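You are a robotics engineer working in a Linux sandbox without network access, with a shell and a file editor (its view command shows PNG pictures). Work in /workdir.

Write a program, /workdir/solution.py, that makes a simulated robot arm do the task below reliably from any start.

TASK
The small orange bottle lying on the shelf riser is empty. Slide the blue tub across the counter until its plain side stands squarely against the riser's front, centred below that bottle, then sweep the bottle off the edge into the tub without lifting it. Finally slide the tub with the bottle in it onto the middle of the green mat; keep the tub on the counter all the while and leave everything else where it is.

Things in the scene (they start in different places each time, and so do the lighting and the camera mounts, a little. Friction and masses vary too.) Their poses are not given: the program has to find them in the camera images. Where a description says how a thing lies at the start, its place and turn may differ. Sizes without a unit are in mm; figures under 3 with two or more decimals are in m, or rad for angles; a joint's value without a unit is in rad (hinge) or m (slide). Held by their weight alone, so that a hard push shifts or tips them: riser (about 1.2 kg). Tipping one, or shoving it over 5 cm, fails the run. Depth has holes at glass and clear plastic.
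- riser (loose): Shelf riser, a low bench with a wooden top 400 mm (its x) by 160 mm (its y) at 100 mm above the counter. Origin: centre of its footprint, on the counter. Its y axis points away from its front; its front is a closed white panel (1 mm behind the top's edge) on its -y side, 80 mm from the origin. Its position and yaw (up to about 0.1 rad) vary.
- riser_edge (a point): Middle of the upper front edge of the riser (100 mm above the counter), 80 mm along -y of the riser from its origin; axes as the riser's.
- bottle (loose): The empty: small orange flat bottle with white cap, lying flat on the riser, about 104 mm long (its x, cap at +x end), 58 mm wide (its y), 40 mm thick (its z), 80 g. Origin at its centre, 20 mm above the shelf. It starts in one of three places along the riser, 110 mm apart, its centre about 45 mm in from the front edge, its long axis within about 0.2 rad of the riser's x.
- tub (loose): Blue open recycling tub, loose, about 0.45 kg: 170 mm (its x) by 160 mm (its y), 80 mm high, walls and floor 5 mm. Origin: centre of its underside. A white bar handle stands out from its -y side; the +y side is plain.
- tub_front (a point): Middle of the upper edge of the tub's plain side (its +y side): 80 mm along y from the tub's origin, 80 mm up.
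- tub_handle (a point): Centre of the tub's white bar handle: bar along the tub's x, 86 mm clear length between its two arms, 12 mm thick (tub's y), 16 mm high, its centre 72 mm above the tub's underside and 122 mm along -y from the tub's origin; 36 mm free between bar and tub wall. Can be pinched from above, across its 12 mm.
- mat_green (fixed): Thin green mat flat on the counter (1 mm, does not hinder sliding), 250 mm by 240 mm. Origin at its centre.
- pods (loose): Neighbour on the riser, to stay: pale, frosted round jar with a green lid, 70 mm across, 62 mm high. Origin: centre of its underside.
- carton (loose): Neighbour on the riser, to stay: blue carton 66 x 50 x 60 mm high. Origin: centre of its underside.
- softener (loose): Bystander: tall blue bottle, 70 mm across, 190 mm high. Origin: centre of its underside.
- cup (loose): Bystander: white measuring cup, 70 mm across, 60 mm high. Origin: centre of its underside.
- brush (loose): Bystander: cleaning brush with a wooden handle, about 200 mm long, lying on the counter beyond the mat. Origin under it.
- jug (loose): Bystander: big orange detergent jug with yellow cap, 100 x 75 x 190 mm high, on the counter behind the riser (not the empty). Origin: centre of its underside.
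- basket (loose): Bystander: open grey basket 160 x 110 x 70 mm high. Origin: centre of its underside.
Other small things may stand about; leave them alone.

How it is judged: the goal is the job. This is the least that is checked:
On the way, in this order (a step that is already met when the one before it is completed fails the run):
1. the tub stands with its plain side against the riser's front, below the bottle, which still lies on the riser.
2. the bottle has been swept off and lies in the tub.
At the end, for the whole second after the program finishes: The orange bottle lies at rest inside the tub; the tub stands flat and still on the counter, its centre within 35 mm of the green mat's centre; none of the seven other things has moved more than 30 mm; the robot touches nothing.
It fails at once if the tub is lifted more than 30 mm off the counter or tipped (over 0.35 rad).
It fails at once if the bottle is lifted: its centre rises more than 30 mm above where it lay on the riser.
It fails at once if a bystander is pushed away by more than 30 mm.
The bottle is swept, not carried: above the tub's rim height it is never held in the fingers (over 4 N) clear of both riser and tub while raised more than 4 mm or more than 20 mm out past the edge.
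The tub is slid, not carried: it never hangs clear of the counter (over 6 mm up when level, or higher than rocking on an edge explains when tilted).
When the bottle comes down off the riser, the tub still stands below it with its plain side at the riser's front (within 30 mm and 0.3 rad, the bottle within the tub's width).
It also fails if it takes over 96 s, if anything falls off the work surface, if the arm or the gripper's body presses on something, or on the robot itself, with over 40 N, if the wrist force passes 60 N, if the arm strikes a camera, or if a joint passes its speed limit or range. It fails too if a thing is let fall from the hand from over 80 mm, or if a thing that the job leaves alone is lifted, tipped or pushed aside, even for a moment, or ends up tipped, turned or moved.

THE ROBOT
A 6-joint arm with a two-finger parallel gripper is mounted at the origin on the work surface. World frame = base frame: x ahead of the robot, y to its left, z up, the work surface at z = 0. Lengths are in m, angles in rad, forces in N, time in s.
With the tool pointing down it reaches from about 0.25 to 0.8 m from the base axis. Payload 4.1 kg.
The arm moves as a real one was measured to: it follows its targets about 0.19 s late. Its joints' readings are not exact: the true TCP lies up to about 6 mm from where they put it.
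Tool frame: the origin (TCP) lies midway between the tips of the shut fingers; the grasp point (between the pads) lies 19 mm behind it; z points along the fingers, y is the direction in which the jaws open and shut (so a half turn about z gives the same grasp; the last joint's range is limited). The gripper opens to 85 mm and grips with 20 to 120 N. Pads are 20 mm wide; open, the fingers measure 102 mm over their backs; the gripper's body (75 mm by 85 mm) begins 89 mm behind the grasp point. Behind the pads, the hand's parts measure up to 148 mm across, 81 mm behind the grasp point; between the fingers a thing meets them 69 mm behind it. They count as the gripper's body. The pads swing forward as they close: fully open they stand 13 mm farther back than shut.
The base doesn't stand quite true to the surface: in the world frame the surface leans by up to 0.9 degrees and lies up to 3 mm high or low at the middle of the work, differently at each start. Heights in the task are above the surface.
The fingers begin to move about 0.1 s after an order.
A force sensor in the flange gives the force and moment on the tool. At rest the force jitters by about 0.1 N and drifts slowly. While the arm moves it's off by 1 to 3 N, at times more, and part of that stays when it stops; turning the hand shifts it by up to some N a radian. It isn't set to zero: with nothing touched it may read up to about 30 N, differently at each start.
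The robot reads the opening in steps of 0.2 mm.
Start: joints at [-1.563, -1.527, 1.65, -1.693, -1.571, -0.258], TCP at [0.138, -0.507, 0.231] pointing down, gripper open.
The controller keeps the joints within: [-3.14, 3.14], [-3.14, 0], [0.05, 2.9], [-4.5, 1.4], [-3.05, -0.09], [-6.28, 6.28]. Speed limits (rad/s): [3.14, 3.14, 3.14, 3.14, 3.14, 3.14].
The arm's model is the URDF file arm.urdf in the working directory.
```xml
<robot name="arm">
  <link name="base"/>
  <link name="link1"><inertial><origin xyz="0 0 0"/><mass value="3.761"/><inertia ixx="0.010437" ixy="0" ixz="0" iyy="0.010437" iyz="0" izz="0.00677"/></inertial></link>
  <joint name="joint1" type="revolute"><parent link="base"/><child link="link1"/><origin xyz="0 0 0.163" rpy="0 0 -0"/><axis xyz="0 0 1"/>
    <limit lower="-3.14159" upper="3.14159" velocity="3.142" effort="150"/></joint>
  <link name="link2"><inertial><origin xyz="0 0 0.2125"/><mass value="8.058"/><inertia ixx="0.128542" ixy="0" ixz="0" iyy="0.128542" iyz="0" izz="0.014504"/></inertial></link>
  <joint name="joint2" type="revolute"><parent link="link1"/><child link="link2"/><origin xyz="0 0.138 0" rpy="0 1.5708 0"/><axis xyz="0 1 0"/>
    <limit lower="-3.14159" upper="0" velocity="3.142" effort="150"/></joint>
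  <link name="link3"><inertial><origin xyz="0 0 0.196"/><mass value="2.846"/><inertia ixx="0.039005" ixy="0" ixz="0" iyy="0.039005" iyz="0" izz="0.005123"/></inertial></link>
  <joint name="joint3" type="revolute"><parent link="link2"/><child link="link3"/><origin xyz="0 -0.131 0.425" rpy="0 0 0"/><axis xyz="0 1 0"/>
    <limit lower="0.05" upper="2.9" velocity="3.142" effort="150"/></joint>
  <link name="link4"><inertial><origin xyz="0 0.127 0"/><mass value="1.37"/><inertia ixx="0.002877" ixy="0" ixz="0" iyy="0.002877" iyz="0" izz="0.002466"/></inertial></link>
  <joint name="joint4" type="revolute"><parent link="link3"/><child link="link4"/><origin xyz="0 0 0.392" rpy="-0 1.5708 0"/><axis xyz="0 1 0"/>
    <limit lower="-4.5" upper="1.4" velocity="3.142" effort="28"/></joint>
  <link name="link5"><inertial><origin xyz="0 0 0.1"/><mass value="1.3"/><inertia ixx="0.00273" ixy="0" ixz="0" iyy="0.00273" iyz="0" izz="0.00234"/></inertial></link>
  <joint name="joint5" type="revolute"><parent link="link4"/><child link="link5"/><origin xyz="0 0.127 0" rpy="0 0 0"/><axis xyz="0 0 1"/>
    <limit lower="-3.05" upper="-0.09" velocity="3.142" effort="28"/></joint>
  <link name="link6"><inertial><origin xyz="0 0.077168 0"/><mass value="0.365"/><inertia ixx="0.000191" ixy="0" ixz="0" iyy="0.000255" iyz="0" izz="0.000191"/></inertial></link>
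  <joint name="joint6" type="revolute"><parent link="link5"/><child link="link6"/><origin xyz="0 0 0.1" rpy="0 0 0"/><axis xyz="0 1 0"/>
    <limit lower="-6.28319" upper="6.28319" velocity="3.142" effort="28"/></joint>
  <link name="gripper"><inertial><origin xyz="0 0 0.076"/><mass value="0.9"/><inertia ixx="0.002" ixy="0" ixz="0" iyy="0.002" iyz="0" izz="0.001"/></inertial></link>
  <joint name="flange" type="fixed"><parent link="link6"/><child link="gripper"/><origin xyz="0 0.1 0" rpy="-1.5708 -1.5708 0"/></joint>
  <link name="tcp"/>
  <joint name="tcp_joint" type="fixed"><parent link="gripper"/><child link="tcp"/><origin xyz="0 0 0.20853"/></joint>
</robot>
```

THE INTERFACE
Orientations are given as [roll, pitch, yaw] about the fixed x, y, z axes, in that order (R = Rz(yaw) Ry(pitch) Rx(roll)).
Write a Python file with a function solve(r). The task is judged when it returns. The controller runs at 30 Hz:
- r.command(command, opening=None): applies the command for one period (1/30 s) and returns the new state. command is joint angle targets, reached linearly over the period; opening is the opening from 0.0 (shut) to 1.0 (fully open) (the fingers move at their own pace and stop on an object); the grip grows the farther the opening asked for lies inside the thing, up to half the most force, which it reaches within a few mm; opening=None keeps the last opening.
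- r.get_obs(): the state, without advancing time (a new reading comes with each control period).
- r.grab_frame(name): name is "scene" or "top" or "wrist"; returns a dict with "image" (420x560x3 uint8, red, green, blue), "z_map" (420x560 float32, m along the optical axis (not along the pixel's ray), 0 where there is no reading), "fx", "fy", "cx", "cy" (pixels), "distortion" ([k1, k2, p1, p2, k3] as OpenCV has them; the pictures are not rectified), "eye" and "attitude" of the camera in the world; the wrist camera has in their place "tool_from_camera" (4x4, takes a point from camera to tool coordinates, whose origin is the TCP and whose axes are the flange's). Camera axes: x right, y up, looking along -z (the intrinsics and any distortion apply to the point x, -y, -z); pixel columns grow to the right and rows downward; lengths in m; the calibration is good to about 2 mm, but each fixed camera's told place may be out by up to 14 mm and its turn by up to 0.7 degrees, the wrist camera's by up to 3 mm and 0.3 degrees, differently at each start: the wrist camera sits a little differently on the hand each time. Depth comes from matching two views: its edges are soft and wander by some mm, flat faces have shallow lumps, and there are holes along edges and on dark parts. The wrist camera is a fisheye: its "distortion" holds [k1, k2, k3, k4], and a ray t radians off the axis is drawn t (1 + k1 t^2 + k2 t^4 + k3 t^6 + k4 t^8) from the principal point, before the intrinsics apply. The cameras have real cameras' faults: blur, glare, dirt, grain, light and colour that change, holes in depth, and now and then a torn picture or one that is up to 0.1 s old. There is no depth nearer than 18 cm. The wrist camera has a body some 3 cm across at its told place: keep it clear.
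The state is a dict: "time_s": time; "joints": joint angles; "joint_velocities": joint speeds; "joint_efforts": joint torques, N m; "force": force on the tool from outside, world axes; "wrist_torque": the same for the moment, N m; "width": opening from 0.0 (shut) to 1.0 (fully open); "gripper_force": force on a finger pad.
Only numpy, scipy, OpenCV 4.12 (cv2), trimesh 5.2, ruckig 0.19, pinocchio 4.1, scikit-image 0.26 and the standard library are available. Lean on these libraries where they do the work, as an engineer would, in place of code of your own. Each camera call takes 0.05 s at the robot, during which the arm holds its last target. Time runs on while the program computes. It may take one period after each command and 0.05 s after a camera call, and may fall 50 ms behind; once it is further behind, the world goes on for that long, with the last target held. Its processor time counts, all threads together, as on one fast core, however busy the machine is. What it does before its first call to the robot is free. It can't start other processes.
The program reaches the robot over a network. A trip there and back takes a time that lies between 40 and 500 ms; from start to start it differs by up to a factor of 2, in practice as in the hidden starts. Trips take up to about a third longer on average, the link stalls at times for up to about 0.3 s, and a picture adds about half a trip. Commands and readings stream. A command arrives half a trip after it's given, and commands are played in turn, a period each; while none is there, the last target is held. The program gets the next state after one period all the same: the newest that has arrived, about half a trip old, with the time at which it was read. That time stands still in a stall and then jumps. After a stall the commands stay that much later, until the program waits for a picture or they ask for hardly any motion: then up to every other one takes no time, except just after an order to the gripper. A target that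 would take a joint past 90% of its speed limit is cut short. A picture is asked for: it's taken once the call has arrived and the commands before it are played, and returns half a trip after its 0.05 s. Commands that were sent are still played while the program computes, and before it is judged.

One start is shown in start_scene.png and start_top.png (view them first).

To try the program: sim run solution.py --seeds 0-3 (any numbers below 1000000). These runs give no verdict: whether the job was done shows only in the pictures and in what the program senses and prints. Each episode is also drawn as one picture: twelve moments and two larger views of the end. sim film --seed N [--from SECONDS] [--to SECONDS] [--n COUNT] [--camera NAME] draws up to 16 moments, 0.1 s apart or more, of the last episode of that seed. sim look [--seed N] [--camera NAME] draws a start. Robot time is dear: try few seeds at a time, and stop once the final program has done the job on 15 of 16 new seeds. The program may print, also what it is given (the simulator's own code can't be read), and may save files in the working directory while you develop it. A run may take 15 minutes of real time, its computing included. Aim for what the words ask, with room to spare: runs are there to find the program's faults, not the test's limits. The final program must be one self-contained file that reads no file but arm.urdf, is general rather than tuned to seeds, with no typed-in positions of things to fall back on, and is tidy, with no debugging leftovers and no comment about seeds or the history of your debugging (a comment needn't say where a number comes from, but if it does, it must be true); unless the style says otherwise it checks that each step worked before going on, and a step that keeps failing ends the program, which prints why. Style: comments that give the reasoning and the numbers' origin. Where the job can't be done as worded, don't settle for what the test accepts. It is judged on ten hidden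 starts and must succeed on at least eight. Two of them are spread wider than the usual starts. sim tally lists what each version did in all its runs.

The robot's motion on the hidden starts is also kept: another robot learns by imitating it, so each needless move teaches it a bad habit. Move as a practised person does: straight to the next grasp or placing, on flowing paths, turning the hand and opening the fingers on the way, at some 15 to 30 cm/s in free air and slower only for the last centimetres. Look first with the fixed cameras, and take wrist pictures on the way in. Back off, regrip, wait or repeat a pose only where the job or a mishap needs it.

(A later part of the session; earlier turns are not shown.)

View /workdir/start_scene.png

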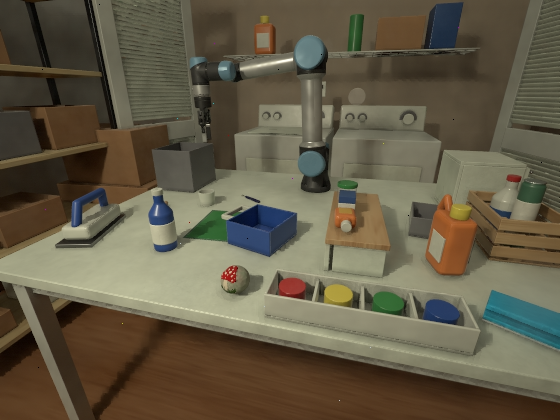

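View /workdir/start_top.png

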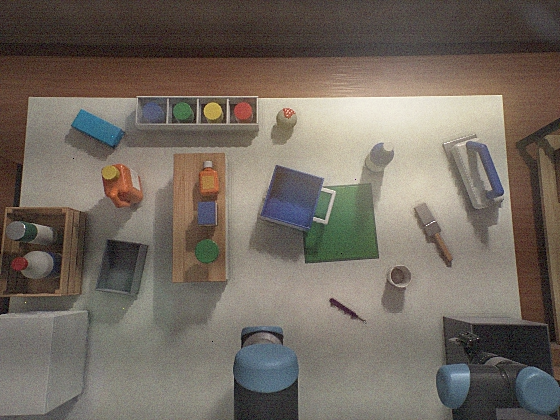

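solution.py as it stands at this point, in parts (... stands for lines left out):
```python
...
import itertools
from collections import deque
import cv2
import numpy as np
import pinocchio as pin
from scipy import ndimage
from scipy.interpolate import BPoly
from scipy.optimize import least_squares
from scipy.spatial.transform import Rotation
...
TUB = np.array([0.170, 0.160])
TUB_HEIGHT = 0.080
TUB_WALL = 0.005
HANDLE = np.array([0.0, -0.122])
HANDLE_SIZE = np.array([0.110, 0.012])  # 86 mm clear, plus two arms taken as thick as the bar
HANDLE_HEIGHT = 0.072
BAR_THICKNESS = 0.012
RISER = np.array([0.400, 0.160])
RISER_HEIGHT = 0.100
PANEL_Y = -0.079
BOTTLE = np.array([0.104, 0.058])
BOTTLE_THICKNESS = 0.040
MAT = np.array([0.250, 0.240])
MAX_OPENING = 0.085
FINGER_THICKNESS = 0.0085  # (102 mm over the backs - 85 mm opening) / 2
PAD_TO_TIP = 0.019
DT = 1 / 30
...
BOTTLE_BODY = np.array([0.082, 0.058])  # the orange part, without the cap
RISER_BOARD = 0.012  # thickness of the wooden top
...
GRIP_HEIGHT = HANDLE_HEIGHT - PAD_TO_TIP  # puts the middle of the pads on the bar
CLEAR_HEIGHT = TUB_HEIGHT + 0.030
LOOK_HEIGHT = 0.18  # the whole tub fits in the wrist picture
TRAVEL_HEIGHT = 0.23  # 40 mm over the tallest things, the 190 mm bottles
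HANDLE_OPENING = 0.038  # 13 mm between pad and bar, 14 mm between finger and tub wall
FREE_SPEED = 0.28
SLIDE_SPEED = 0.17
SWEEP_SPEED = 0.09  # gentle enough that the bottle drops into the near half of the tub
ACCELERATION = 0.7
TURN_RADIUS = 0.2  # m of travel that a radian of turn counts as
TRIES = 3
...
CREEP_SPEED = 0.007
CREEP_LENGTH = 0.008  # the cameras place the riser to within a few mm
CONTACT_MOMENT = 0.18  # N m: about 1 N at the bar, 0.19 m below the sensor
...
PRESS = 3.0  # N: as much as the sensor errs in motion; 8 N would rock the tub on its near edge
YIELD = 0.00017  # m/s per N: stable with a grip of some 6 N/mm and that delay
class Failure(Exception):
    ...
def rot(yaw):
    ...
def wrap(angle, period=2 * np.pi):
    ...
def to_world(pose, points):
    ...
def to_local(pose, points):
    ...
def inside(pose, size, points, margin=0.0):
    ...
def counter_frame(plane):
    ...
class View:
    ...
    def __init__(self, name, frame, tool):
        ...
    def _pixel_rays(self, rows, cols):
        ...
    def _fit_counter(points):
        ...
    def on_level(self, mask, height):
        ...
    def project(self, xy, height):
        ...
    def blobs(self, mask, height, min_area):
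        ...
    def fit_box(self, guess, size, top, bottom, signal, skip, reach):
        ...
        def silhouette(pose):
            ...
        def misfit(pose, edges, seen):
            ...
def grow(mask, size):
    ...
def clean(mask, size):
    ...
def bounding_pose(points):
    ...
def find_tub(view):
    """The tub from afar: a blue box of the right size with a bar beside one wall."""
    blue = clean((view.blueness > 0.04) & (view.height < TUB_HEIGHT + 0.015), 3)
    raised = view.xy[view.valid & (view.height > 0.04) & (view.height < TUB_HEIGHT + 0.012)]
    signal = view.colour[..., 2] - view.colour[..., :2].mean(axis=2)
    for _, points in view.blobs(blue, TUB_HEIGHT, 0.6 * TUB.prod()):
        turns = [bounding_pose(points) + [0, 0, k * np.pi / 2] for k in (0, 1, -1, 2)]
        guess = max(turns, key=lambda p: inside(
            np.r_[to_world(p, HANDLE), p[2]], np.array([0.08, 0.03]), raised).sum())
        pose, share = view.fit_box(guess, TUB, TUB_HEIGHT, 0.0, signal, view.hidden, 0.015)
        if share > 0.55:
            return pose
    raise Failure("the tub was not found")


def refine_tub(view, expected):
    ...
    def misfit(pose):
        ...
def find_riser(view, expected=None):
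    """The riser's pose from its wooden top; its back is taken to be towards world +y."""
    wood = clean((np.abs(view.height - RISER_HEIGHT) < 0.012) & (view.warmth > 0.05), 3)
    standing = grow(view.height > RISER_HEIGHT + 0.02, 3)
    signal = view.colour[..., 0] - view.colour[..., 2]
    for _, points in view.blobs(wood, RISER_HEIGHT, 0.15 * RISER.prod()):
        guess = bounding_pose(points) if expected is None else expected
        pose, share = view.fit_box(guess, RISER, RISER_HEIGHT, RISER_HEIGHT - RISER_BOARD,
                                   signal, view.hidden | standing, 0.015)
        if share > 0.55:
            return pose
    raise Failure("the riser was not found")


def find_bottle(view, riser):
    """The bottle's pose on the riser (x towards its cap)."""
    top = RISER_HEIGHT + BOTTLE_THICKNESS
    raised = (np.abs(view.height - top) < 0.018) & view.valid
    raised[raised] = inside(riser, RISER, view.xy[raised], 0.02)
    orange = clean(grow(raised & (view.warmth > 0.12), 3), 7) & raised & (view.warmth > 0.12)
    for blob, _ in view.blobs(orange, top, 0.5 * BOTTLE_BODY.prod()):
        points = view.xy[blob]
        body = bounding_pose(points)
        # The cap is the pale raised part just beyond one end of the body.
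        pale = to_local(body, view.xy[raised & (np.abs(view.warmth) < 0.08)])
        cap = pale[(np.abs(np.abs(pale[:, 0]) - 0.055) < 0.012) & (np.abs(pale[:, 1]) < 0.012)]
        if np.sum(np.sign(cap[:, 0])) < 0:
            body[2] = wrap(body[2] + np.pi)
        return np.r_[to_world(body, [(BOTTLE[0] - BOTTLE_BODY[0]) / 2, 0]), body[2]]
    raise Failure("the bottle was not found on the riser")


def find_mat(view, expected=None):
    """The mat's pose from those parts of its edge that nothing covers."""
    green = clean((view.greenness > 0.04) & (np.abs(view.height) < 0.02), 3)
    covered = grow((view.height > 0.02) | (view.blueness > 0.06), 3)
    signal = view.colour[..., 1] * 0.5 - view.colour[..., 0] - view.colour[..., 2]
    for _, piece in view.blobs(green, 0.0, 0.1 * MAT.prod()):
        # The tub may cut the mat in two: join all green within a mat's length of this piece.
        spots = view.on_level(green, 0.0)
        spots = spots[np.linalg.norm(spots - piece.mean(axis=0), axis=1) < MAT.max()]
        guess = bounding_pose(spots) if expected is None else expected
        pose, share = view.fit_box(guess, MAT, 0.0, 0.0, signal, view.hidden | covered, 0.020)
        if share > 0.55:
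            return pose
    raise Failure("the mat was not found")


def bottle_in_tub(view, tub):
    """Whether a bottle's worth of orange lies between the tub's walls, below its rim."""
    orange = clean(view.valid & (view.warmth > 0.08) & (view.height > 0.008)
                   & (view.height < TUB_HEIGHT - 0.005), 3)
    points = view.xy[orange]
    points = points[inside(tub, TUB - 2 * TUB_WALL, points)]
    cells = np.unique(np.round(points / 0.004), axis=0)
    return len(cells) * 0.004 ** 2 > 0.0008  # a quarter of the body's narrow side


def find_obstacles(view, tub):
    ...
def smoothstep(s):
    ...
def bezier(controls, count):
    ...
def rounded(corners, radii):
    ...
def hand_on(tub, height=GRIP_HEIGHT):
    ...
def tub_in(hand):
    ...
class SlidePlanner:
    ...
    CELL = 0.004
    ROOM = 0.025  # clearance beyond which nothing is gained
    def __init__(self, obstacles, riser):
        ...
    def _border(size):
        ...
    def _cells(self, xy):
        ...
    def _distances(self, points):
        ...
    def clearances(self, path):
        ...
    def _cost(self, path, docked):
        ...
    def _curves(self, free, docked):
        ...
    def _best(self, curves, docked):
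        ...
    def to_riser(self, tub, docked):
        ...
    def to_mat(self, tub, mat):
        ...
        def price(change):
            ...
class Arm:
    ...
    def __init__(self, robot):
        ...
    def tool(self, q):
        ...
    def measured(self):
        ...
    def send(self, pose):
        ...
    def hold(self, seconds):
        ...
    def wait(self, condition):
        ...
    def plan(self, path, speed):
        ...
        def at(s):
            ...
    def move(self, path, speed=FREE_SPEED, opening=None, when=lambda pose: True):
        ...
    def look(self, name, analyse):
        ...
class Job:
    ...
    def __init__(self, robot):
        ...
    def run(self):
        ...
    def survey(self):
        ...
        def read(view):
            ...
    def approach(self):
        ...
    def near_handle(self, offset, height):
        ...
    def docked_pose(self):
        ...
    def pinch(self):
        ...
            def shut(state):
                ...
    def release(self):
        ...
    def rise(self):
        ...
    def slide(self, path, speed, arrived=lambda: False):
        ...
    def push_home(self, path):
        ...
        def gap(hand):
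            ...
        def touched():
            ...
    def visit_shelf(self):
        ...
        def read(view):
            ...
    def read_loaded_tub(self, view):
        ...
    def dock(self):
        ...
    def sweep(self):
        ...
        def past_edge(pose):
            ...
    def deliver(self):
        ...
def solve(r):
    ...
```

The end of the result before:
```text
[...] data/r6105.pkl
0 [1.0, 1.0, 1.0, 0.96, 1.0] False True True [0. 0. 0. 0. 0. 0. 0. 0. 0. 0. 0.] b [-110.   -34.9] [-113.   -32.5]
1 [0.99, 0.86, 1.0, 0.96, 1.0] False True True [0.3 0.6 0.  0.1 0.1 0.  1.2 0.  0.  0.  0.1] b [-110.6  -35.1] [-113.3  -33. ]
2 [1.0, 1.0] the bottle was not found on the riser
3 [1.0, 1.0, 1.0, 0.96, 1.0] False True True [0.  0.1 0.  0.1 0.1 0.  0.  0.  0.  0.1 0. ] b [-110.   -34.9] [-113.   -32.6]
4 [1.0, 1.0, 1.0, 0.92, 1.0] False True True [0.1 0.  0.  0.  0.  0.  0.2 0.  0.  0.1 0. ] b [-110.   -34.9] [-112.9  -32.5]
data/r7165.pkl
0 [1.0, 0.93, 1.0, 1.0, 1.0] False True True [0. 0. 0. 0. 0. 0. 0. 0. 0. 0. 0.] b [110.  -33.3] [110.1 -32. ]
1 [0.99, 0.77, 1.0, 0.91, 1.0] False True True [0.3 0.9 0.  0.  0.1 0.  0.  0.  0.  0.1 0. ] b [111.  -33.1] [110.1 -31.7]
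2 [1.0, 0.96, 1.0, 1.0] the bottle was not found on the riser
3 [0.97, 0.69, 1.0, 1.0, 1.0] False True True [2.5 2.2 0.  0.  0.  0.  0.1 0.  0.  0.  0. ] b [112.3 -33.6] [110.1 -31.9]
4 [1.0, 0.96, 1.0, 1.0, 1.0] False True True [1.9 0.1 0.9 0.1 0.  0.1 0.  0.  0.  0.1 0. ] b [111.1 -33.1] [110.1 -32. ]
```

```bash
cd /workdir; python - <<'E'
s=open('solution.py').read()
def rep(a,b):
    global s
    assert s.count(a)==1,a
    s=s.replace(a,b)
rep("""    orange = clean(grow(raised & (view.warmth > 0.12), 3), 7) & raised & (view.warmth > 0.12)
""","""    # Height already sets it apart from the wood, so a loose colour test that survives glare will do.
    orange = raised & (view.warmth > 0.05) & (view.greenness < 0.03)
    orange &= clean(grow(orange, 3), 7)
""")
rep("np.abs(view.warmth) < 0.08","np.abs(view.warmth) < 0.05")
rep("(view.warmth > 0.08)","(view.warmth > 0.05)")
rep("(view.warmth > 0.05), 3)\n    standing","(view.warmth > 0.03), 3)\n    standing")
rep("0.1 * MAT.prod()","0.03 * MAT.prod()")
s=s.replace("if share > 0.55:","if share > 0.5:")
open('solution.py','w').write(s)
E
python t4.py | cut -c1-170
cat > faults.py <<'E'
cnt={}
def first(k):
    cnt[k]=cnt.get(k,0)+1; return cnt[k]==1
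_p=Job.pinch
def p(self):
    if first('p'): self.tub=np.r_[to_world(self.tub,[0,-.045]),self.tub[2]]
    _p(self)
Job.pinch=p
_h=Job.push_home
def h(self,path):
    if first('h'): self.slide(path[:-3],SLIDE_SPEED); self.arm.hold(.3)
    else: _h(self,path)
Job.push_home=h
_m=Arm.move
def m(self,path,*a,**k):
    if getattr(k.get('when'),'__name__','')=='past_edge' and first('s'): path=path.copy(); path[:,2]=np.maximum(path[:,2],.16)
    _m(self,path,*a,**k)
Arm.move=m
_t=SlidePlanner.to_mat
SlidePlanner.to_mat=lambda s,t,mt:_t(s,t,mt+[0,.04,0] if first('m') else mt)
E
cat solution.py tail.py faults.py > devf.py; sim run devf.py --seeds 7
```

```text
data/r1332.pkl
0 [1.0, 1.0, 1.0, 0.74, 1.0] False True True [0. 0. 0. 0. 0. 0. 0. 0. 0. 0. 0.] b [  2.8 -37.2] [  1.3 -33.9]
1 [0.97, 0.77, 1.0, 0.76, 1.0] False True True [0.3 0.4 0.  0.  0.  0.  0.4 0.1 0.1 0.  0. ] b [  3.  -36.8] [  1.4 -33.5]
2 [1.0, 1.0, 1.0, 0.69, 1.0] False True True [0.5 0.1 0.6 0.1 0.  0.  0.5 0.8 0.3 0.  0. ] b [  2.2 -37.1] [ -0. -34.]
3 [1.0, 0.94, 1.0, 0.8, 1.0] False True True [0.1 0.7 0.  0.  0.1 0.  0.8 0.  0.1 0.1 0. ] b [  2.2 -37.1] [  0.5 -34.1]
4 [1.0, 1.0, 1.0, 0.74, 1.0] False True True [0.4 0.1 0.  0.1 0.1 0.1 0.4 0.  0.2 0.1 0. ] b [  2.9 -37.1] [  0.9 -34. ]
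data/r2710.pkl
0 [1.0, 1.0, 1.0, 1.0, 1.0] False True True [0. 0. 0. 0. 0. 0. 0. 0. 0. 0. 0.] b [  0.  -29.7] [ -9.  -29.2]
1 [1.0, 0.85, 1.0, 0.82, 1.0] False True True [0.5 0.9 0.  0.  0.  0.  1.2 0.  0.  0.1 0.1] b [  0.3 -30.6] [ -8.8 -30.3]
2 [1.0, 1.0, 1.0, 1.0] the mat was not found
3 [1.0, 1.0, 1.0, 0.97, 1.0] False True True [0.2 0.3 0.  0.  0.  0.  0.5 0.  0.1 0.1 0. ] b [  0.4 -29.9] [ -8.5 -29.2]
4 [1.0, 0.55, 1.0, 0.82, 1.0] False True True [0.9 2.8 1.9 0.1 0.  0.1 1.8 0.  0.1 0.1 0. ] b [  4.8 -28.7] [ -7.3 -28.8]
data/r2818.pkl
0 [1.0, 1.0, 1.0, 1.0, 1.0] False True True [0. 0. 0. 0. 0. 0. 0. 0. 0. 0. 0.] b [  0.4 -33.5] [ -2.8 -30.9]
1 [0.9, 0.91, 1.0, 0.97, 1.0] False True True [0.3 0.3 0.  0.  0.  0.  0.2 0.2 0.  0.  0. ] b [ -0.1 -33.3] [ -2.7 -31.1]
2 [1.0, 1.0, 1.0, 1.0] the mat was not found
3 [1.0, 1.0, 1.0, 1.0, 1.0] False True True [0.2 0.2 0.  0.  0.  0.1 0.  0.  0.  0.  0.1] b [  0.3 -33.3] [ -2.8 -30.9]
4 [1.0, 1.0, 1.0, 1.0, 1.0] False True True [0.  0.  0.  0.  0.  0.1 0.  0.1 0.1 0.1 0. ] b [  0.4 -33.5] [ -2.9 -30.9]
data/r3609.pkl
0 [1.0, 1.0, 0.97, 0.79, 1.0] False True True [0. 0. 0. 0. 0. 0. 0. 0. 0. 0. 0.] b [-106.7  -31. ] [-111.9  -32.3]
1 [0.94, 0.83, 0.99, 0.92, 1.0] False True True [0.8 0.1 2.2 0.  0.  0.1 0.8 0.2 0.1 0.  0. ] b [-107.2  -33.3] [-112.7  -32.7]
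2 [1.0, 1.0, 0.78, 0.92, 1.0] False True True [ 0.3  0.3  3.1 16.5  0.1  0.1  0.2  0.6  0.1  0.   0. ] b [-108.   -34.4] [-112.7  -32.1]
3 [0.93, 1.0, 0.97, 0.92, 1.0] False True True [0.3 0.3 0.  0.1 0.  0.  0.  0.  0.1 0.  0. ] b [-106.4  -31. ] [-112.   -32.3]
4 [1.0, 1.0, 0.97, 0.79, 1.0] False True True [0.1 0.1 0.  0.  0.  0.1 0.  0.  0.1 0.  0. ] b [-106.8  -31.1] [-112.   -32.2]
data/r6105.pkl
0 [1.0, 1.0, 1.0, 0.96, 1.0] False True True [0. 0. 0. 0. 0. 0. 0. 0. 0. 0. 0.] b [-108.8  -35. ] [-112.6  -32.5]
1 [0.99, 0.86, 1.0, 0.96, 1.0] False True True [0.3 0.6 0.3 0.1 0.1 0.  1.2 0.1 0.  0.  0.1] b [-109.7  -35.2] [-113.   -33.1]
2 [1.0, 1.0, 1.0, 0.98, 1.0] False True True [0.1 0.  1.2 0.1 0.1 0.  0.1 0.4 0.  0.  0.1] b [-110.   -34.9] [-113.1  -32.5]
3 [1.0, 1.0, 1.0, 0.96, 1.0] False True True [0.  0.1 0.  0.1 0.1 0.  0.  0.  0.  0.1 0. ] b [-108.8  -35. ] [-112.6  -32.6]
4 [1.0, 1.0, 1.0, 0.92, 1.0] False True True [0.1 0.  0.  0.  0.  0.  0.2 0.  0.  0.1 0. ] b [-108.8  -35. ] [-112.5  -32.5]
data/r7165.pkl
0 [1.0, 0.93, 1.0, 1.0, 1.0] False True True [0. 0. 0. 0. 0. 0. 0. 0. 0. 0. 0.] b [112.6 -33.6] [110.2 -32. ]
1 [0.99, 0.77, 1.0, 0.91, 1.0] False True True [0.3 0.9 0.4 0.  0.1 0.  0.  0.  0.  0.1 0. ] b [114.  -33.5] [110.3 -31.8]
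2 [1.0, 0.96, 1.0, 1.0, 1.0] False True True [0.3 0.1 1.6 0.  0.  0.1 0.  0.4 0.  0.1 0. ] b [111.  -33.2] [109.9 -31.9]
3 [0.97, 0.69, 1.0, 1.0, 1.0] False True True [2.5 2.2 1.6 0.  0.  0.  0.  0.  0.  0.  0. ] b [113.2 -33.7] [110.3 -31.9]
4 [1.0, 0.96, 1.0, 1.0, 1.0] False True True [1.9 0.1 0.4 0.1 0.  0.1 0.  0.  0.  0.1 0. ] b [113.2 -33.3] [110.2 -32. ]
seed 7: ran (41.62 s, 0.33 s of it while the program computed)
  peaks (forces smoothed over 0.04 s; joint_speed as a share of its limit): {'wrist_N': 9.13, 'joint_speed': 0.18}
  printed:
    The pinch missed the handle.
    Tub at the riser: gap 9.1 mm, 3.3 mm off centre, -0.004 rad askew.
      stop: measured past prediction -3.6 mm, cmd -0.9, trim 0.1, room 0.165
    Tub at the riser: gap -1.6 mm, 0.6 mm off centre, 0.002 rad askew.
    After the sweep the bottle is not seen in the tub.
    The bottle is in the tub.
      mat room 0.049 [0. 0. 0.]
    Tub on the mat, 46.1 mm from its middle.
      mat room 0.052 [0. 0. 0.]
    Tub on the mat, 1.5 mm from its middle.
    key 2980 pictures 14
      riser shove [-0.5  1.5] 0.0019
seed 7 drawn, picture: /workdir/pics/film_10_7.png
1 run
```

```bash
cd /workdir; python - <<'E'
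s=open('solution.py').read()
a=s.index("def find_mat"); b=s.index("def bottle_in_tub")
s=s[:a]+'''def find_mat(view, expected=None):
    """The mat's pose from those parts of its edge that nothing covers."""
    green = clean((view.greenness > 0.025) & (np.abs(view.height) < 0.02), 3)
    covered = grow((view.height > 0.02) | (view.blueness > 0.06), 3)
    signal = view.colour[..., 1] * 0.5 - view.colour[..., 0] - view.colour[..., 2]
    pieces = [points for _, points in view.blobs(green, 0.0, 0.02 * MAT.prod())]
    for piece in pieces:
        # The tub may cut the mat up: join the pieces within a mat's length of this one.
        spots = np.vstack([other for other in pieces
                           if np.linalg.norm(other.mean(axis=0) - piece.mean(axis=0)) < MAT.max()])
        guess = bounding_pose(spots) if expected is None else expected
        pose, share = view.fit_box(guess, MAT, 0.0, 0.0, signal, view.hidden | covered, 0.020)
        if share > 0.5:
            return pose
    raise Failure("the mat was not found")


'''+s[b:]
open('solution.py','w').write(s)
E
mv data/r2980.pkl data/f2980.pkl; python t4.py | cut -c1-110; sed -n 1,420p solution.py
```

View /workdir/pics/film_10_7.png

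```text
data/r1332.pkl
0 [1.0, 1.0, 1.0, 0.74, 1.0] False True True [0. 0. 0. 0. 0. 0. 0. 0. 0. 0. 0.] b [  2.8 -37.2] [  1.3 -33.9]
1 [0.97, 0.77, 1.0, 0.76, 1.0] False True True [0.3 0.4 0.  0.1 0.  0.  0.4 0.1 0.1 0.  0. ] b [  3.  -36.8] [
2 [1.0, 1.0, 1.0, 0.69, 1.0] False True True [0.5 0.1 0.6 0.  0.  0.  0.5 0.8 0.3 0.  0. ] b [  2.2 -37.1] [ -
3 [1.0, 0.94, 1.0, 0.8, 1.0] False True True [0.1 0.7 0.  0.  0.1 0.  0.8 0.  0.1 0.1 0. ] b [  2.2 -37.1] [  
4 [1.0, 1.0, 1.0, 0.74, 1.0] False True True [0.4 0.1 0.  0.  0.1 0.1 0.4 0.  0.2 0.1 0. ] b [  2.9 -37.1] [  
data/r2710.pkl
0 [1.0, 1.0, 1.0, 1.0, 1.0] False True True [0. 0. 0. 0. 0. 0. 0. 0. 0. 0. 0.] b [  0.  -29.7] [ -9.  -29.2]
1 [1.0, 0.85, 1.0, 0.82, 1.0] False True True [0.5 0.9 0.  0.1 0.  0.  1.2 0.  0.  0.1 0.1] b [  0.3 -30.6] [ 
2 [1.0, 1.0, 1.0, 1.0, 1.0] False True True [0.2 0.1 1.2 0.1 0.  0.  0.2 0.3 0.1 0.1 0. ] b [ -1.1 -29.6] [ -9
3 [1.0, 1.0, 1.0, 0.97, 1.0] False True True [0.2 0.3 0.  0.  0.  0.  0.5 0.  0.1 0.1 0. ] b [  0.4 -29.9] [ -
4 [1.0, 0.55, 1.0, 0.82, 1.0] False True True [0.9 2.8 1.9 0.  0.  0.1 1.8 0.  0.1 0.1 0. ] b [  4.8 -28.7] [ 
data/r2818.pkl
0 [1.0, 1.0, 1.0, 1.0, 1.0] False True True [0. 0. 0. 0. 0. 0. 0. 0. 0. 0. 0.] b [  0.4 -33.5] [ -2.8 -30.9]
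1 [0.9, 0.91, 1.0, 0.97, 1.0] False True True [0.3 0.3 0.  0.1 0.  0.  0.2 0.2 0.  0.  0.1] b [ -0.1 -33.3] [ 
2 [1.0, 1.0, 1.0, 1.0, 1.0] False True True [0.5 0.2 1.2 0.  0.  0.1 0.7 0.4 0.  0.1 0. ] b [ -1.  -33.3] [ -3
3 [1.0, 1.0, 1.0, 1.0, 1.0] False True True [0.2 0.2 0.  0.  0.  0.1 0.  0.  0.  0.  0.1] b [  0.3 -33.3] [ -2
4 [1.0, 1.0, 1.0, 1.0, 1.0] False True True [0.  0.  0.  0.  0.  0.1 0.  0.1 0.1 0.1 0. ] b [  0.4 -33.5] [ -2
data/r3609.pkl
0 [1.0, 1.0, 0.97, 0.79, 1.0] False True True [0. 0. 0. 0. 0. 0. 0. 0. 0. 0. 0.] b [-106.7  -31. ] [-111.9  -3
1 [0.94, 0.83, 0.99, 0.92, 1.0] False True True [0.8 0.1 2.2 0.1 0.  0.1 0.8 0.2 0.1 0.  0.1] b [-107.2  -33.3
2 [1.0, 1.0, 0.93, 0.92, 1.0] False True True [0.3 0.3 3.1 0.  0.1 0.1 0.2 0.6 0.1 0.  0. ] b [-108.   -34.4] 
3 [0.93, 1.0, 0.97, 0.92, 1.0] False True True [0.3 0.3 0.  0.1 0.  0.  0.  0.  0.1 0.  0. ] b [-106.4  -31. ]
4 [1.0, 1.0, 0.97, 0.79, 1.0] False True True [0.1 0.1 0.  0.  0.  0.1 0.  0.  0.1 0.1 0. ] b [-106.8  -31.1] 
data/r6105.pkl
0 [1.0, 1.0, 1.0, 0.96, 1.0] False True True [0. 0. 0. 0. 0. 0. 0. 0. 0. 0. 0.] b [-108.8  -35. ] [-112.6  -32
1 [0.99, 0.86, 1.0, 0.96, 1.0] False True True [0.3 0.6 0.3 0.  0.1 0.  1.2 0.1 0.  0.  0. ] b [-109.7  -35.2]
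2 [1.0, 1.0, 1.0, 0.98, 1.0] False True True [0.1 0.  1.2 0.  0.1 0.  0.1 0.4 0.  0.  0. ] b [-110.   -34.9] [
3 [1.0, 1.0, 1.0, 0.96, 1.0] False True True [0.  0.1 0.  0.1 0.1 0.  0.  0.  0.  0.1 0. ] b [-108.8  -35. ] [
4 [1.0, 1.0, 1.0, 0.92, 1.0] False True True [0.1 0.  0.  0.  0.  0.  0.2 0.  0.  0.1 0. ] b [-108.8  -35. ] [
data/r7165.pkl
0 [1.0, 0.93, 1.0, 1.0, 1.0] False True True [0. 0. 0. 0. 0. 0. 0. 0. 0. 0. 0.] b [112.6 -33.6] [110.2 -32. ]
1 [0.99, 0.77, 1.0, 0.91, 1.0] False True True [0.3 0.9 0.4 0.  0.1 0.  0.  0.  0.  0.1 0. ] b [114.  -33.5] [
2 [1.0, 0.96, 1.0, 1.0, 1.0] False True True [0.3 0.1 1.6 0.  0.  0.1 0.  0.4 0.  0.1 0. ] b [111.  -33.2] [10
3 [0.97, 0.69, 1.0, 1.0, 1.0] False True True [2.5 2.2 1.6 0.  0.  0.  0.  0.  0.  0.  0. ] b [113.2 -33.7] [1
4 [1.0, 0.96, 1.0, 1.0, 1.0] False True True [1.9 0.1 0.4 0.1 0.  0.1 0.  0.  0.  0.1 0. ] b [113.2 -33.3] [11
"""Dock a tub against a shelf riser, sweep a bottle into it, slide it onto a mat.

The overhead camera maps the counter once. The wrist camera, on the way to each
contact, ties that map to the hand and checks the step before. The tub is steered
by pinching its handle; the bottle is pushed with the back of the shut fingers.

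Everything is planned in counter coordinates: (x, y) on the counter and height
along its normal. A flat pose is (x, y, yaw), a hand pose (x, y, height, yaw).
"""
import itertools
from collections import deque

import cv2
import numpy as np
import pinocchio as pin
from scipy import ndimage
from scipy.interpolate import BPoly
from scipy.optimize import least_squares
from scipy.spatial.transform import Rotation

cv2.setNumThreads(1)  # the time of every thread is charged to the robot's clock

# Sizes from the task description, m.
TUB = np.array([0.170, 0.160])
TUB_HEIGHT = 0.080
TUB_WALL = 0.005
HANDLE = np.array([0.0, -0.122])
HANDLE_SIZE = np.array([0.110, 0.012])  # 86 mm clear, plus two arms taken as thick as the bar
HANDLE_HEIGHT = 0.072
BAR_THICKNESS = 0.012
RISER = np.array([0.400, 0.160])
RISER_HEIGHT = 0.100
PANEL_Y = -0.079
BOTTLE = np.array([0.104, 0.058])
BOTTLE_THICKNESS = 0.040
MAT = np.array([0.250, 0.240])
MAX_OPENING = 0.085
FINGER_THICKNESS = 0.0085  # (102 mm over the backs - 85 mm opening) / 2
PAD_TO_TIP = 0.019
DT = 1 / 30

# Not in the description; estimated from wrist pictures.
BOTTLE_BODY = np.array([0.082, 0.058])  # the orange part, without the cap
RISER_BOARD = 0.012  # thickness of the wooden top

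# Heights of the fingertips above the counter, m.
GRIP_HEIGHT = HANDLE_HEIGHT - PAD_TO_TIP  # puts the middle of the pads on the bar
CLEAR_HEIGHT = TUB_HEIGHT + 0.030
LOOK_HEIGHT = 0.18  # the whole tub fits in the wrist picture
TRAVEL_HEIGHT = 0.23  # 40 mm over the tallest things, the 190 mm bottles

HANDLE_OPENING = 0.038  # 13 mm between pad and bar, 14 mm between finger and tub wall
FREE_SPEED = 0.28
SLIDE_SPEED = 0.17
SWEEP_SPEED = 0.09  # gentle enough that the bottle drops into the near half of the tub
ACCELERATION = 0.7
TURN_RADIUS = 0.2  # m of travel that a radian of turn counts as
TRIES = 3

# The arm runs on for about 0.45 s after a contact: 3 mm at this speed.
CREEP_SPEED = 0.007
CREEP_LENGTH = 0.008  # the cameras place the riser to within a few mm
CONTACT_MOMENT = 0.18  # N m: about 1 N at the bar, 0.19 m below the sensor

# While sliding, the hand's height gives way until it presses the handle down by PRESS.
PRESS = 3.0  # N: as much as the sensor errs in motion; 8 N would rock the tub on its near edge
YIELD = 0.00017  # m/s per N: stable with a grip of some 6 N/mm and that delay


class Failure(Exception):
    """A step did not work; the message says why."""


# ---------------------------------------------------------------- flat geometry

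def rot(yaw):
    c, s = np.cos(yaw), np.sin(yaw)
    return np.array([[c, -s], [s, c]])


def wrap(angle, period=2 * np.pi):
    return (angle + period / 2) % period - period / 2


def to_world(pose, points):
    return np.asarray(points) @ rot(pose[2]).T + pose[:2]


def to_local(pose, points):
    return (np.asarray(points) - pose[:2]) @ rot(pose[2])


def inside(pose, size, points, margin=0.0):
    return np.all(np.abs(to_local(pose, points)) < size / 2 + margin, axis=-1)


def counter_frame(plane):
    """4x4 from counter to world coordinates, for the plane z = a x + b y + c."""
    normal = np.array([-plane[0], -plane[1], 1.0])
    frame = np.eye(4)
    frame[:3, :3] = pin.Quaternion.FromTwoVectors(np.array([0.0, 0.0, 1.0]), normal).matrix()
    frame[2, 3] = plane[2]
    return frame


# ------------------------------------------------------------------- perception

class View:
    """One picture, with every pixel placed in counter coordinates."""

    _rays = {}

    def __init__(self, name, frame, tool):
        self.fisheye = name == "wrist"
        self.matrix = np.array([[frame["fx"], 0, frame["cx"]], [0, frame["fy"], frame["cy"]], [0, 0, 1]])
        self.distortion = np.asarray(frame["distortion"], float)
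        if self.fisheye:
            camera = tool @ frame["tool_from_camera"]
        else:
            camera = np.eye(4)
            camera[:3, :3] = Rotation.from_euler("xyz", frame["attitude"]).as_matrix()
            camera[:3, 3] = frame["eye"]
        depth = frame["z_map"]
        if name not in self._rays:
            self._rays[name] = self._pixel_rays(*depth.shape)
        rays = self._rays[name]
        self.valid = depth > 0
        sample = (rays[::5, ::5] * depth[::5, ::5, None])[self.valid[::5, ::5]]
        self.plane = self._fit_counter(sample @ camera[:3, :3].T + camera[:3, 3])

        camera = (np.linalg.inv(counter_frame(self.plane)) @ camera).astype(np.float32)
        self.eye, self.axes = camera[:3, 3], camera[:3, :3]
        self.rays = cv2.transform(rays, self.axes)
        points = self.rays * depth[..., None] + self.eye
        self.xy = points[..., :2]
        # The median fills pinholes and takes the grain out of the heights.
        self.height = cv2.medianBlur(np.where(self.valid, points[..., 2], np.float32(-1)), 3)
        # Wide holes in depth are mostly the robot's own fingers; edges there are false.
        self.hidden = grow(clean(~self.valid, 7), 7)

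        # The counter is white, so its median colour is the colour of the light.
        image = cv2.GaussianBlur(frame["image"].astype(np.float32), (0, 0), 0.8)
        self.colour = image / np.median(image[::5, ::5][np.abs(self.height[::5, ::5]) < 0.005], axis=0)
        red, green, blue = cv2.split(self.colour)
        total = red + green + blue + 0.15  # the constant mutes noise in dark pixels
        self.blueness = (blue - np.maximum(red, green)) / total
        self.greenness = (green - np.maximum(red, blue)) / total
        self.warmth = (red - blue) / total

    def _pixel_rays(self, rows, cols):
        """Each pixel's ray at unit depth; the lens is smooth, so every 7th pixel will do."""
        grid = np.dstack(np.meshgrid(np.arange(-4, cols + 7, 7), np.arange(-4, rows + 7, 7))).astype(np.float32)
        lens = cv2.fisheye if self.fisheye else cv2
        flat = lens.undistortPoints(grid.reshape(-1, 1, 2), self.matrix, self.distortion).reshape(grid.shape)
        x, y = cv2.split(cv2.resize(flat, None, fx=7, fy=7)[7:7 + rows, 7:7 + cols])
        return np.dstack([x, -y, -np.ones_like(x)])

    @staticmethod
    def _fit_counter(points):
        """Plane through the points near z = 0, with a shrinking band to shed objects."""
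        points = points[np.hypot(points[:, 0], points[:, 1]) < 0.95]
        design = np.c_[points[:, :2], np.ones(len(points))]
        plane = np.zeros(3)
        for band in (0.04, 0.02, 0.01, 0.006, 0.004):
            near = np.abs(points[:, 2] - design @ plane) < band
            if near.sum() < 200:
                raise Failure("the counter is not in the picture")
            plane = np.linalg.lstsq(design[near], points[near, 2], rcond=None)[0]
        return plane

    def on_level(self, mask, height):
        """Where the masked pixels' rays cross a known height."""
        rays = self.rays[mask]
        return self.eye[:2] + rays[:, :2] * ((height - self.eye[2]) / rays[:, 2:])

    def project(self, xy, height):
        """Pixel (column, row) of points at one height."""
        points = np.insert(xy.reshape(-1, 2), 2, height, axis=1)
        points = ((points - self.eye) @ self.axes * [1, -1, -1])[:, None]
        lens = cv2.fisheye if self.fisheye else cv2
        pixels = lens.projectPoints(points, np.zeros(3), np.zeros(3), self.matrix, self.distortion)[0]
        return pixels.reshape(xy.shape).astype(np.float32)

    def blobs(self, mask, height, min_area):
        """The mask's connected parts, largest first, as (mask, points at that height)."""
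        _, labels, stats, _ = cv2.connectedComponentsWithStats(mask.astype(np.uint8))
        for label in 1 + np.argsort(-stats[1:, cv2.CC_STAT_AREA])[:6]:
            blob = labels == label
            points = self.on_level(blob, height)
            if cv2.contourArea(cv2.convexHull(points)) > min_area:
                yield blob, points

    def fit_box(self, guess, size, top, bottom, signal, skip, reach):
        """Snap an upright box's silhouette to the steepest edges in `signal`.

        The silhouette is drawn at the height of the box's top; sides that face the
        camera show down to their lower edge. Edges are sought across it, first widely,
        then closely, leaving out the pixels in `skip`. Returns the pose and the share
        of the edges found that agree with it.
        """
        shrink = (self.eye[2] - top) / (self.eye[2] - bottom)
        pixel = (self.eye[2] - top) / self.matrix[0, 0]
        normals = np.array([[1, 0], [0, 1], [-1, 0], [0, -1]], float)
        side = np.repeat(np.arange(4), 24)
        along = np.tile(np.linspace(-0.42, 0.42, 24), 4)[:, None] * size * np.roll(normals, 1, axis=0)[side]
        half = np.tile(size / 2, 2)

        def silhouette(pose):
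            eye = to_local(pose, self.eye[:2])
            low = normals @ eye + (half - normals @ eye) * shrink
            slid = np.where((low > half)[side, None], eye + (along - eye) * shrink, along)
            return np.maximum(half, low)[side], slid * (normals[side] == 0)

        def misfit(pose, edges, seen):
            return np.sum(to_local(pose, edges) * normals[side[seen]], axis=1) - silhouette(pose)[0][seen]

        pose = np.array(guess, float)
        for reach in (reach, max(reach / 2.5, 3 * pixel), 3 * pixel):
            extent, base = silhouette(pose)
            steps = np.linspace(-reach, reach, 41)
            probes = to_world(pose, base[:, None] + normals[side, None] * (extent[:, None] + steps)[..., None])
            pixels = self.project(probes, top)
            profiles = cv2.remap(signal, pixels, None, cv2.INTER_CUBIC)
            slope = ndimage.gaussian_filter1d(profiles, 2.0, axis=1, order=1, mode="nearest")
            best = slope.argmin(axis=1)  # the signal is higher on the box than beside it
            blocked = cv2.remap(skip.astype(np.uint8), pixels, None, cv2.INTER_NEAREST, borderValue=1)
            seen = ~blocked[:, 14:27].any(axis=1) & ~blocked[np.arange(len(side)), best].astype(bool)
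            seen &= extent - half[side] < 0.007  # a tall wall's foot is lost in glare and shadow
            if seen.sum() < 20:
                return pose, 0.0
            edges = probes[seen, best[seen]]
            # The weak pull towards the guess settles what the visible edges leave open.
            pose = least_squares(lambda p: np.r_[misfit(p, edges, seen), 0.02 * (p - guess) * [1, 1, 0.1]],
                                 pose, loss="cauchy", f_scale=reach / 6, x_scale=[1, 1, 10],
                                 xtol=1e-4, ftol=1e-4, max_nfev=15).x
        return pose, np.mean(np.abs(misfit(pose, edges, seen)) < max(pixel, 0.002))


def grow(mask, size):
    return cv2.dilate(mask.astype(np.uint8), np.ones((size, size))) > 0


def clean(mask, size):
    return cv2.morphologyEx(mask.astype(np.uint8), cv2.MORPH_OPEN, np.ones((size, size))) > 0


def bounding_pose(points):
    """Centre of the tightest rectangle, and the yaw of its side nearest to world x."""
    centre, _, degrees = cv2.minAreaRect(points.astype(np.float32))
    return np.r_[centre, wrap(np.radians(degrees), np.pi / 2)]


def find_tub(view):
    """The tub from afar: a blue box of the right size with a bar beside one wall."""
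    blue = clean((view.blueness > 0.04) & (view.height < TUB_HEIGHT + 0.015), 3)
    raised = view.xy[view.valid & (view.height > 0.04) & (view.height < TUB_HEIGHT + 0.012)]
    signal = view.colour[..., 2] - view.colour[..., :2].mean(axis=2)
    for _, points in view.blobs(blue, TUB_HEIGHT, 0.6 * TUB.prod()):
        turns = [bounding_pose(points) + [0, 0, k * np.pi / 2] for k in (0, 1, -1, 2)]
        guess = max(turns, key=lambda p: inside(
            np.r_[to_world(p, HANDLE), p[2]], np.array([0.08, 0.03]), raised).sum())
        pose, share = view.fit_box(guess, TUB, TUB_HEIGHT, 0.0, signal, view.hidden, 0.015)
        if share > 0.5:
            return pose
    raise Failure("the tub was not found")


def refine_tub(view, expected):
    """The tub from close by: the fingers hide part of its outline, but depth shows its walls."""
    mask = view.valid & (view.blueness > 0.02) & (view.height > 0.03) & (view.height < TUB_HEIGHT + 0.008)
    walls = np.c_[view.xy[mask], view.height[mask]]
    walls = walls[inside(expected, TUB, walls[:, :2], 0.06)]
    walls = walls[::len(walls) // 800 + 1]
    if len(walls) < 150:
        raise Failure("the tub is not where it should be")
    middle = np.tile(TUB - TUB_WALL, 2) / 2
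    # Below the rim the camera sees the face of each wall that is turned towards it.
    face = np.where(walls[:, 2] < TUB_HEIGHT - 0.004, TUB_WALL / 2, 0.0)[:, None]

    def misfit(pose):
        local, eye = to_local(pose, walls[:, :2]), to_local(pose, view.eye[:2])
        return (np.c_[local, -local] - middle - face * np.tanh((np.r_[eye, -eye] - middle) / 0.01)).max(axis=1)

    pose = expected
    for scale in (0.02, 0.002):
        pose = least_squares(misfit, pose, loss="cauchy", f_scale=scale, x_scale=[1, 1, 10], max_nfev=20).x
    if np.mean(np.abs(misfit(pose)) < 0.004) < 0.65:
        raise Failure("the tub's walls do not fit the picture")
    return pose


def find_riser(view, expected=None):
    """The riser's pose from its wooden top; its back is taken to be towards world +y."""
    wood = clean((np.abs(view.height - RISER_HEIGHT) < 0.012) & (view.warmth > 0.03), 3)
    standing = grow(view.height > RISER_HEIGHT + 0.02, 3)
    signal = view.colour[..., 0] - view.colour[..., 2]
    for _, points in view.blobs(wood, RISER_HEIGHT, 0.15 * RISER.prod()):
        guess = bounding_pose(points) if expected is None else expected
        pose, share = view.fit_box(guess, RISER, RISER_HEIGHT, RISER_HEIGHT - RISER_BOARD,
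                                   signal, view.hidden | standing, 0.015)
        if share > 0.5:
            return pose
    raise Failure("the riser was not found")


def find_bottle(view, riser):
    """The bottle's pose on the riser (x towards its cap)."""
    top = RISER_HEIGHT + BOTTLE_THICKNESS
    raised = (np.abs(view.height - top) < 0.018) & view.valid
    raised[raised] = inside(riser, RISER, view.xy[raised], 0.02)
    # Height already sets it apart from the wood, so a loose colour test that survives glare will do.
    orange = raised & (view.warmth > 0.05) & (view.greenness < 0.03)
    orange &= clean(grow(orange, 3), 7)
    for blob, _ in view.blobs(orange, top, 0.5 * BOTTLE_BODY.prod()):
        points = view.xy[blob]
        body = bounding_pose(points)
        # The cap is the pale raised part just beyond one end of the body.
        pale = to_local(body, view.xy[raised & (np.abs(view.warmth) < 0.05)])
        cap = pale[(np.abs(np.abs(pale[:, 0]) - 0.055) < 0.012) & (np.abs(pale[:, 1]) < 0.012)]
        if np.sum(np.sign(cap[:, 0])) < 0:
            body[2] = wrap(body[2] + np.pi)
        return np.r_[to_world(body, [(BOTTLE[0] - BOTTLE_BODY[0]) / 2, 0]), body[2]]
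    raise Failure("the bottle was not found on the riser")


def find_mat(view, expected=None):
    """The mat's pose from those parts of its edge that nothing covers."""
    green = clean((view.greenness > 0.025) & (np.abs(view.height) < 0.02), 3)
    covered = grow((view.height > 0.02) | (view.blueness > 0.06), 3)
    signal = view.colour[..., 1] * 0.5 - view.colour[..., 0] - view.colour[..., 2]
    pieces = [points for _, points in view.blobs(green, 0.0, 0.02 * MAT.prod())]
    for piece in pieces:
        # The tub may cut the mat up: join the pieces within a mat's length of this one.
        spots = np.vstack([other for other in pieces
                           if np.linalg.norm(other.mean(axis=0) - piece.mean(axis=0)) < MAT.max()])
        guess = bounding_pose(spots) if expected is None else expected
        pose, share = view.fit_box(guess, MAT, 0.0, 0.0, signal, view.hidden | covered, 0.020)
        if share > 0.5:
            return pose
    raise Failure("the mat was not found")


def bottle_in_tub(view, tub):
    """Whether a bottle's worth of orange lies between the tub's walls, below its rim."""
    orange = clean(view.valid & (view.warmth > 0.05) & (view.height > 0.008)
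                   & (view.height < TUB_HEIGHT - 0.005), 3)
    points = view.xy[orange]
    points = points[inside(tub, TUB - 2 * TUB_WALL, points)]
    cells = np.unique(np.round(points / 0.004), axis=0)
    return len(cells) * 0.004 ** 2 > 0.0008  # a quarter of the body's narrow side


def find_obstacles(view, tub):
    """Points (x, y, height) of all that stands on the counter, bar the tub and its handle."""
    # A wider median lets things about 1 cm high show above the 4 mm grain.
    mask = clean(cv2.medianBlur(view.height, 5) > 0.009, 3) & (view.height > 0.009) & view.valid
    # Soft edges in depth smear a skirt round each thing; keep only what is near its local top.
    mask &= view.height > 0.5 * cv2.dilate(view.height, np.ones((5, 5)))
    points = np.c_[view.xy[mask], view.height[mask]]
    handle = np.r_[to_world(tub, HANDLE), tub[2]]
    own = inside(tub, TUB, points[:, :2], 0.018) | inside(handle, HANDLE_SIZE, points[:, :2], 0.018)
    return points[~(own & (points[:, 2] < TUB_HEIGHT + 0.015)) & (points[:, 2] < 0.25)]


# --------------------------------------------------------------------- planning

def smoothstep(s):
    s = np.clip(s, 0, 1)
    return s * s * (3 - 2 * s)


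def bezier(controls, count):
    controls = np.asarray(controls, float)
    return BPoly(controls[:, None], [0, 1])(np.linspace(0, 1, count))


def rounded(corners, radii):
    """Dense path through hand poses, each inner corner cut by an arc of about its radius."""
    corners = np.asarray(corners, float)
    pieces = [corners[:1]]
    for before, corner, after, radius in zip(corners, corners[1:], corners[2:], radii):
        ends = [corner + (other - corner) * min(0.5, radius / max(np.linalg.norm((other - corner)[:3]), 1e-6))
                for other in (before, after)]
        pieces.append(bezier([ends[0], corner, ends[1]], 20))
    return np.vstack(pieces + [corners[-1:]])


def hand_on(tub, height=GRIP_HEIGHT):
    """Hand pose(s) over the handle of the tub pose(s), jaws across the bar."""
    x, y, yaw = np.moveaxis(np.asarray(tub), -1, 0)
    return np.stack([x - HANDLE[1] * np.sin(yaw), y + HANDLE[1] * np.cos(yaw), height + 0 * x, yaw], axis=-1)


def tub_in(hand):
    return np.r_[hand[:2] - rot(hand[3]) @ HANDLE, hand[3]]


class SlidePlanner:
    """Chooses the shortest gentle curve that keeps tub and hand clear of other things."""

    CELL = 0.004
    ROOM = 0.025  # clearance beyond which nothing is gained

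    def __init__(self, obstacles, riser):
        self.riser = riser
        # The riser is known better from its fitted pose than from its soft edges in depth.
        obstacles = obstacles[~inside(riser, RISER, obstacles[:, :2], 0.015)]
        self.to_any = self._distances(obstacles)
        self.to_tall = self._distances(obstacles[obstacles[:, 2] > GRIP_HEIGHT - 0.010])
        self.body = self._border(TUB)
        # Handle and hand ride above low things. The hand is 85 mm by at most 148 mm.
        self.hand = np.vstack([self._border(HANDLE_SIZE), self._border(np.array([0.085, 0.148]))]) + HANDLE

    @staticmethod
    def _border(size):
        steps = np.linspace(-1, 1, 9)
        return np.array([(a, b) for a in steps for b in steps if max(abs(a), abs(b)) == 1]) * size / 2

    def _cells(self, xy):
        return np.moveaxis((xy + 1.0) / self.CELL, -1, 0)
```

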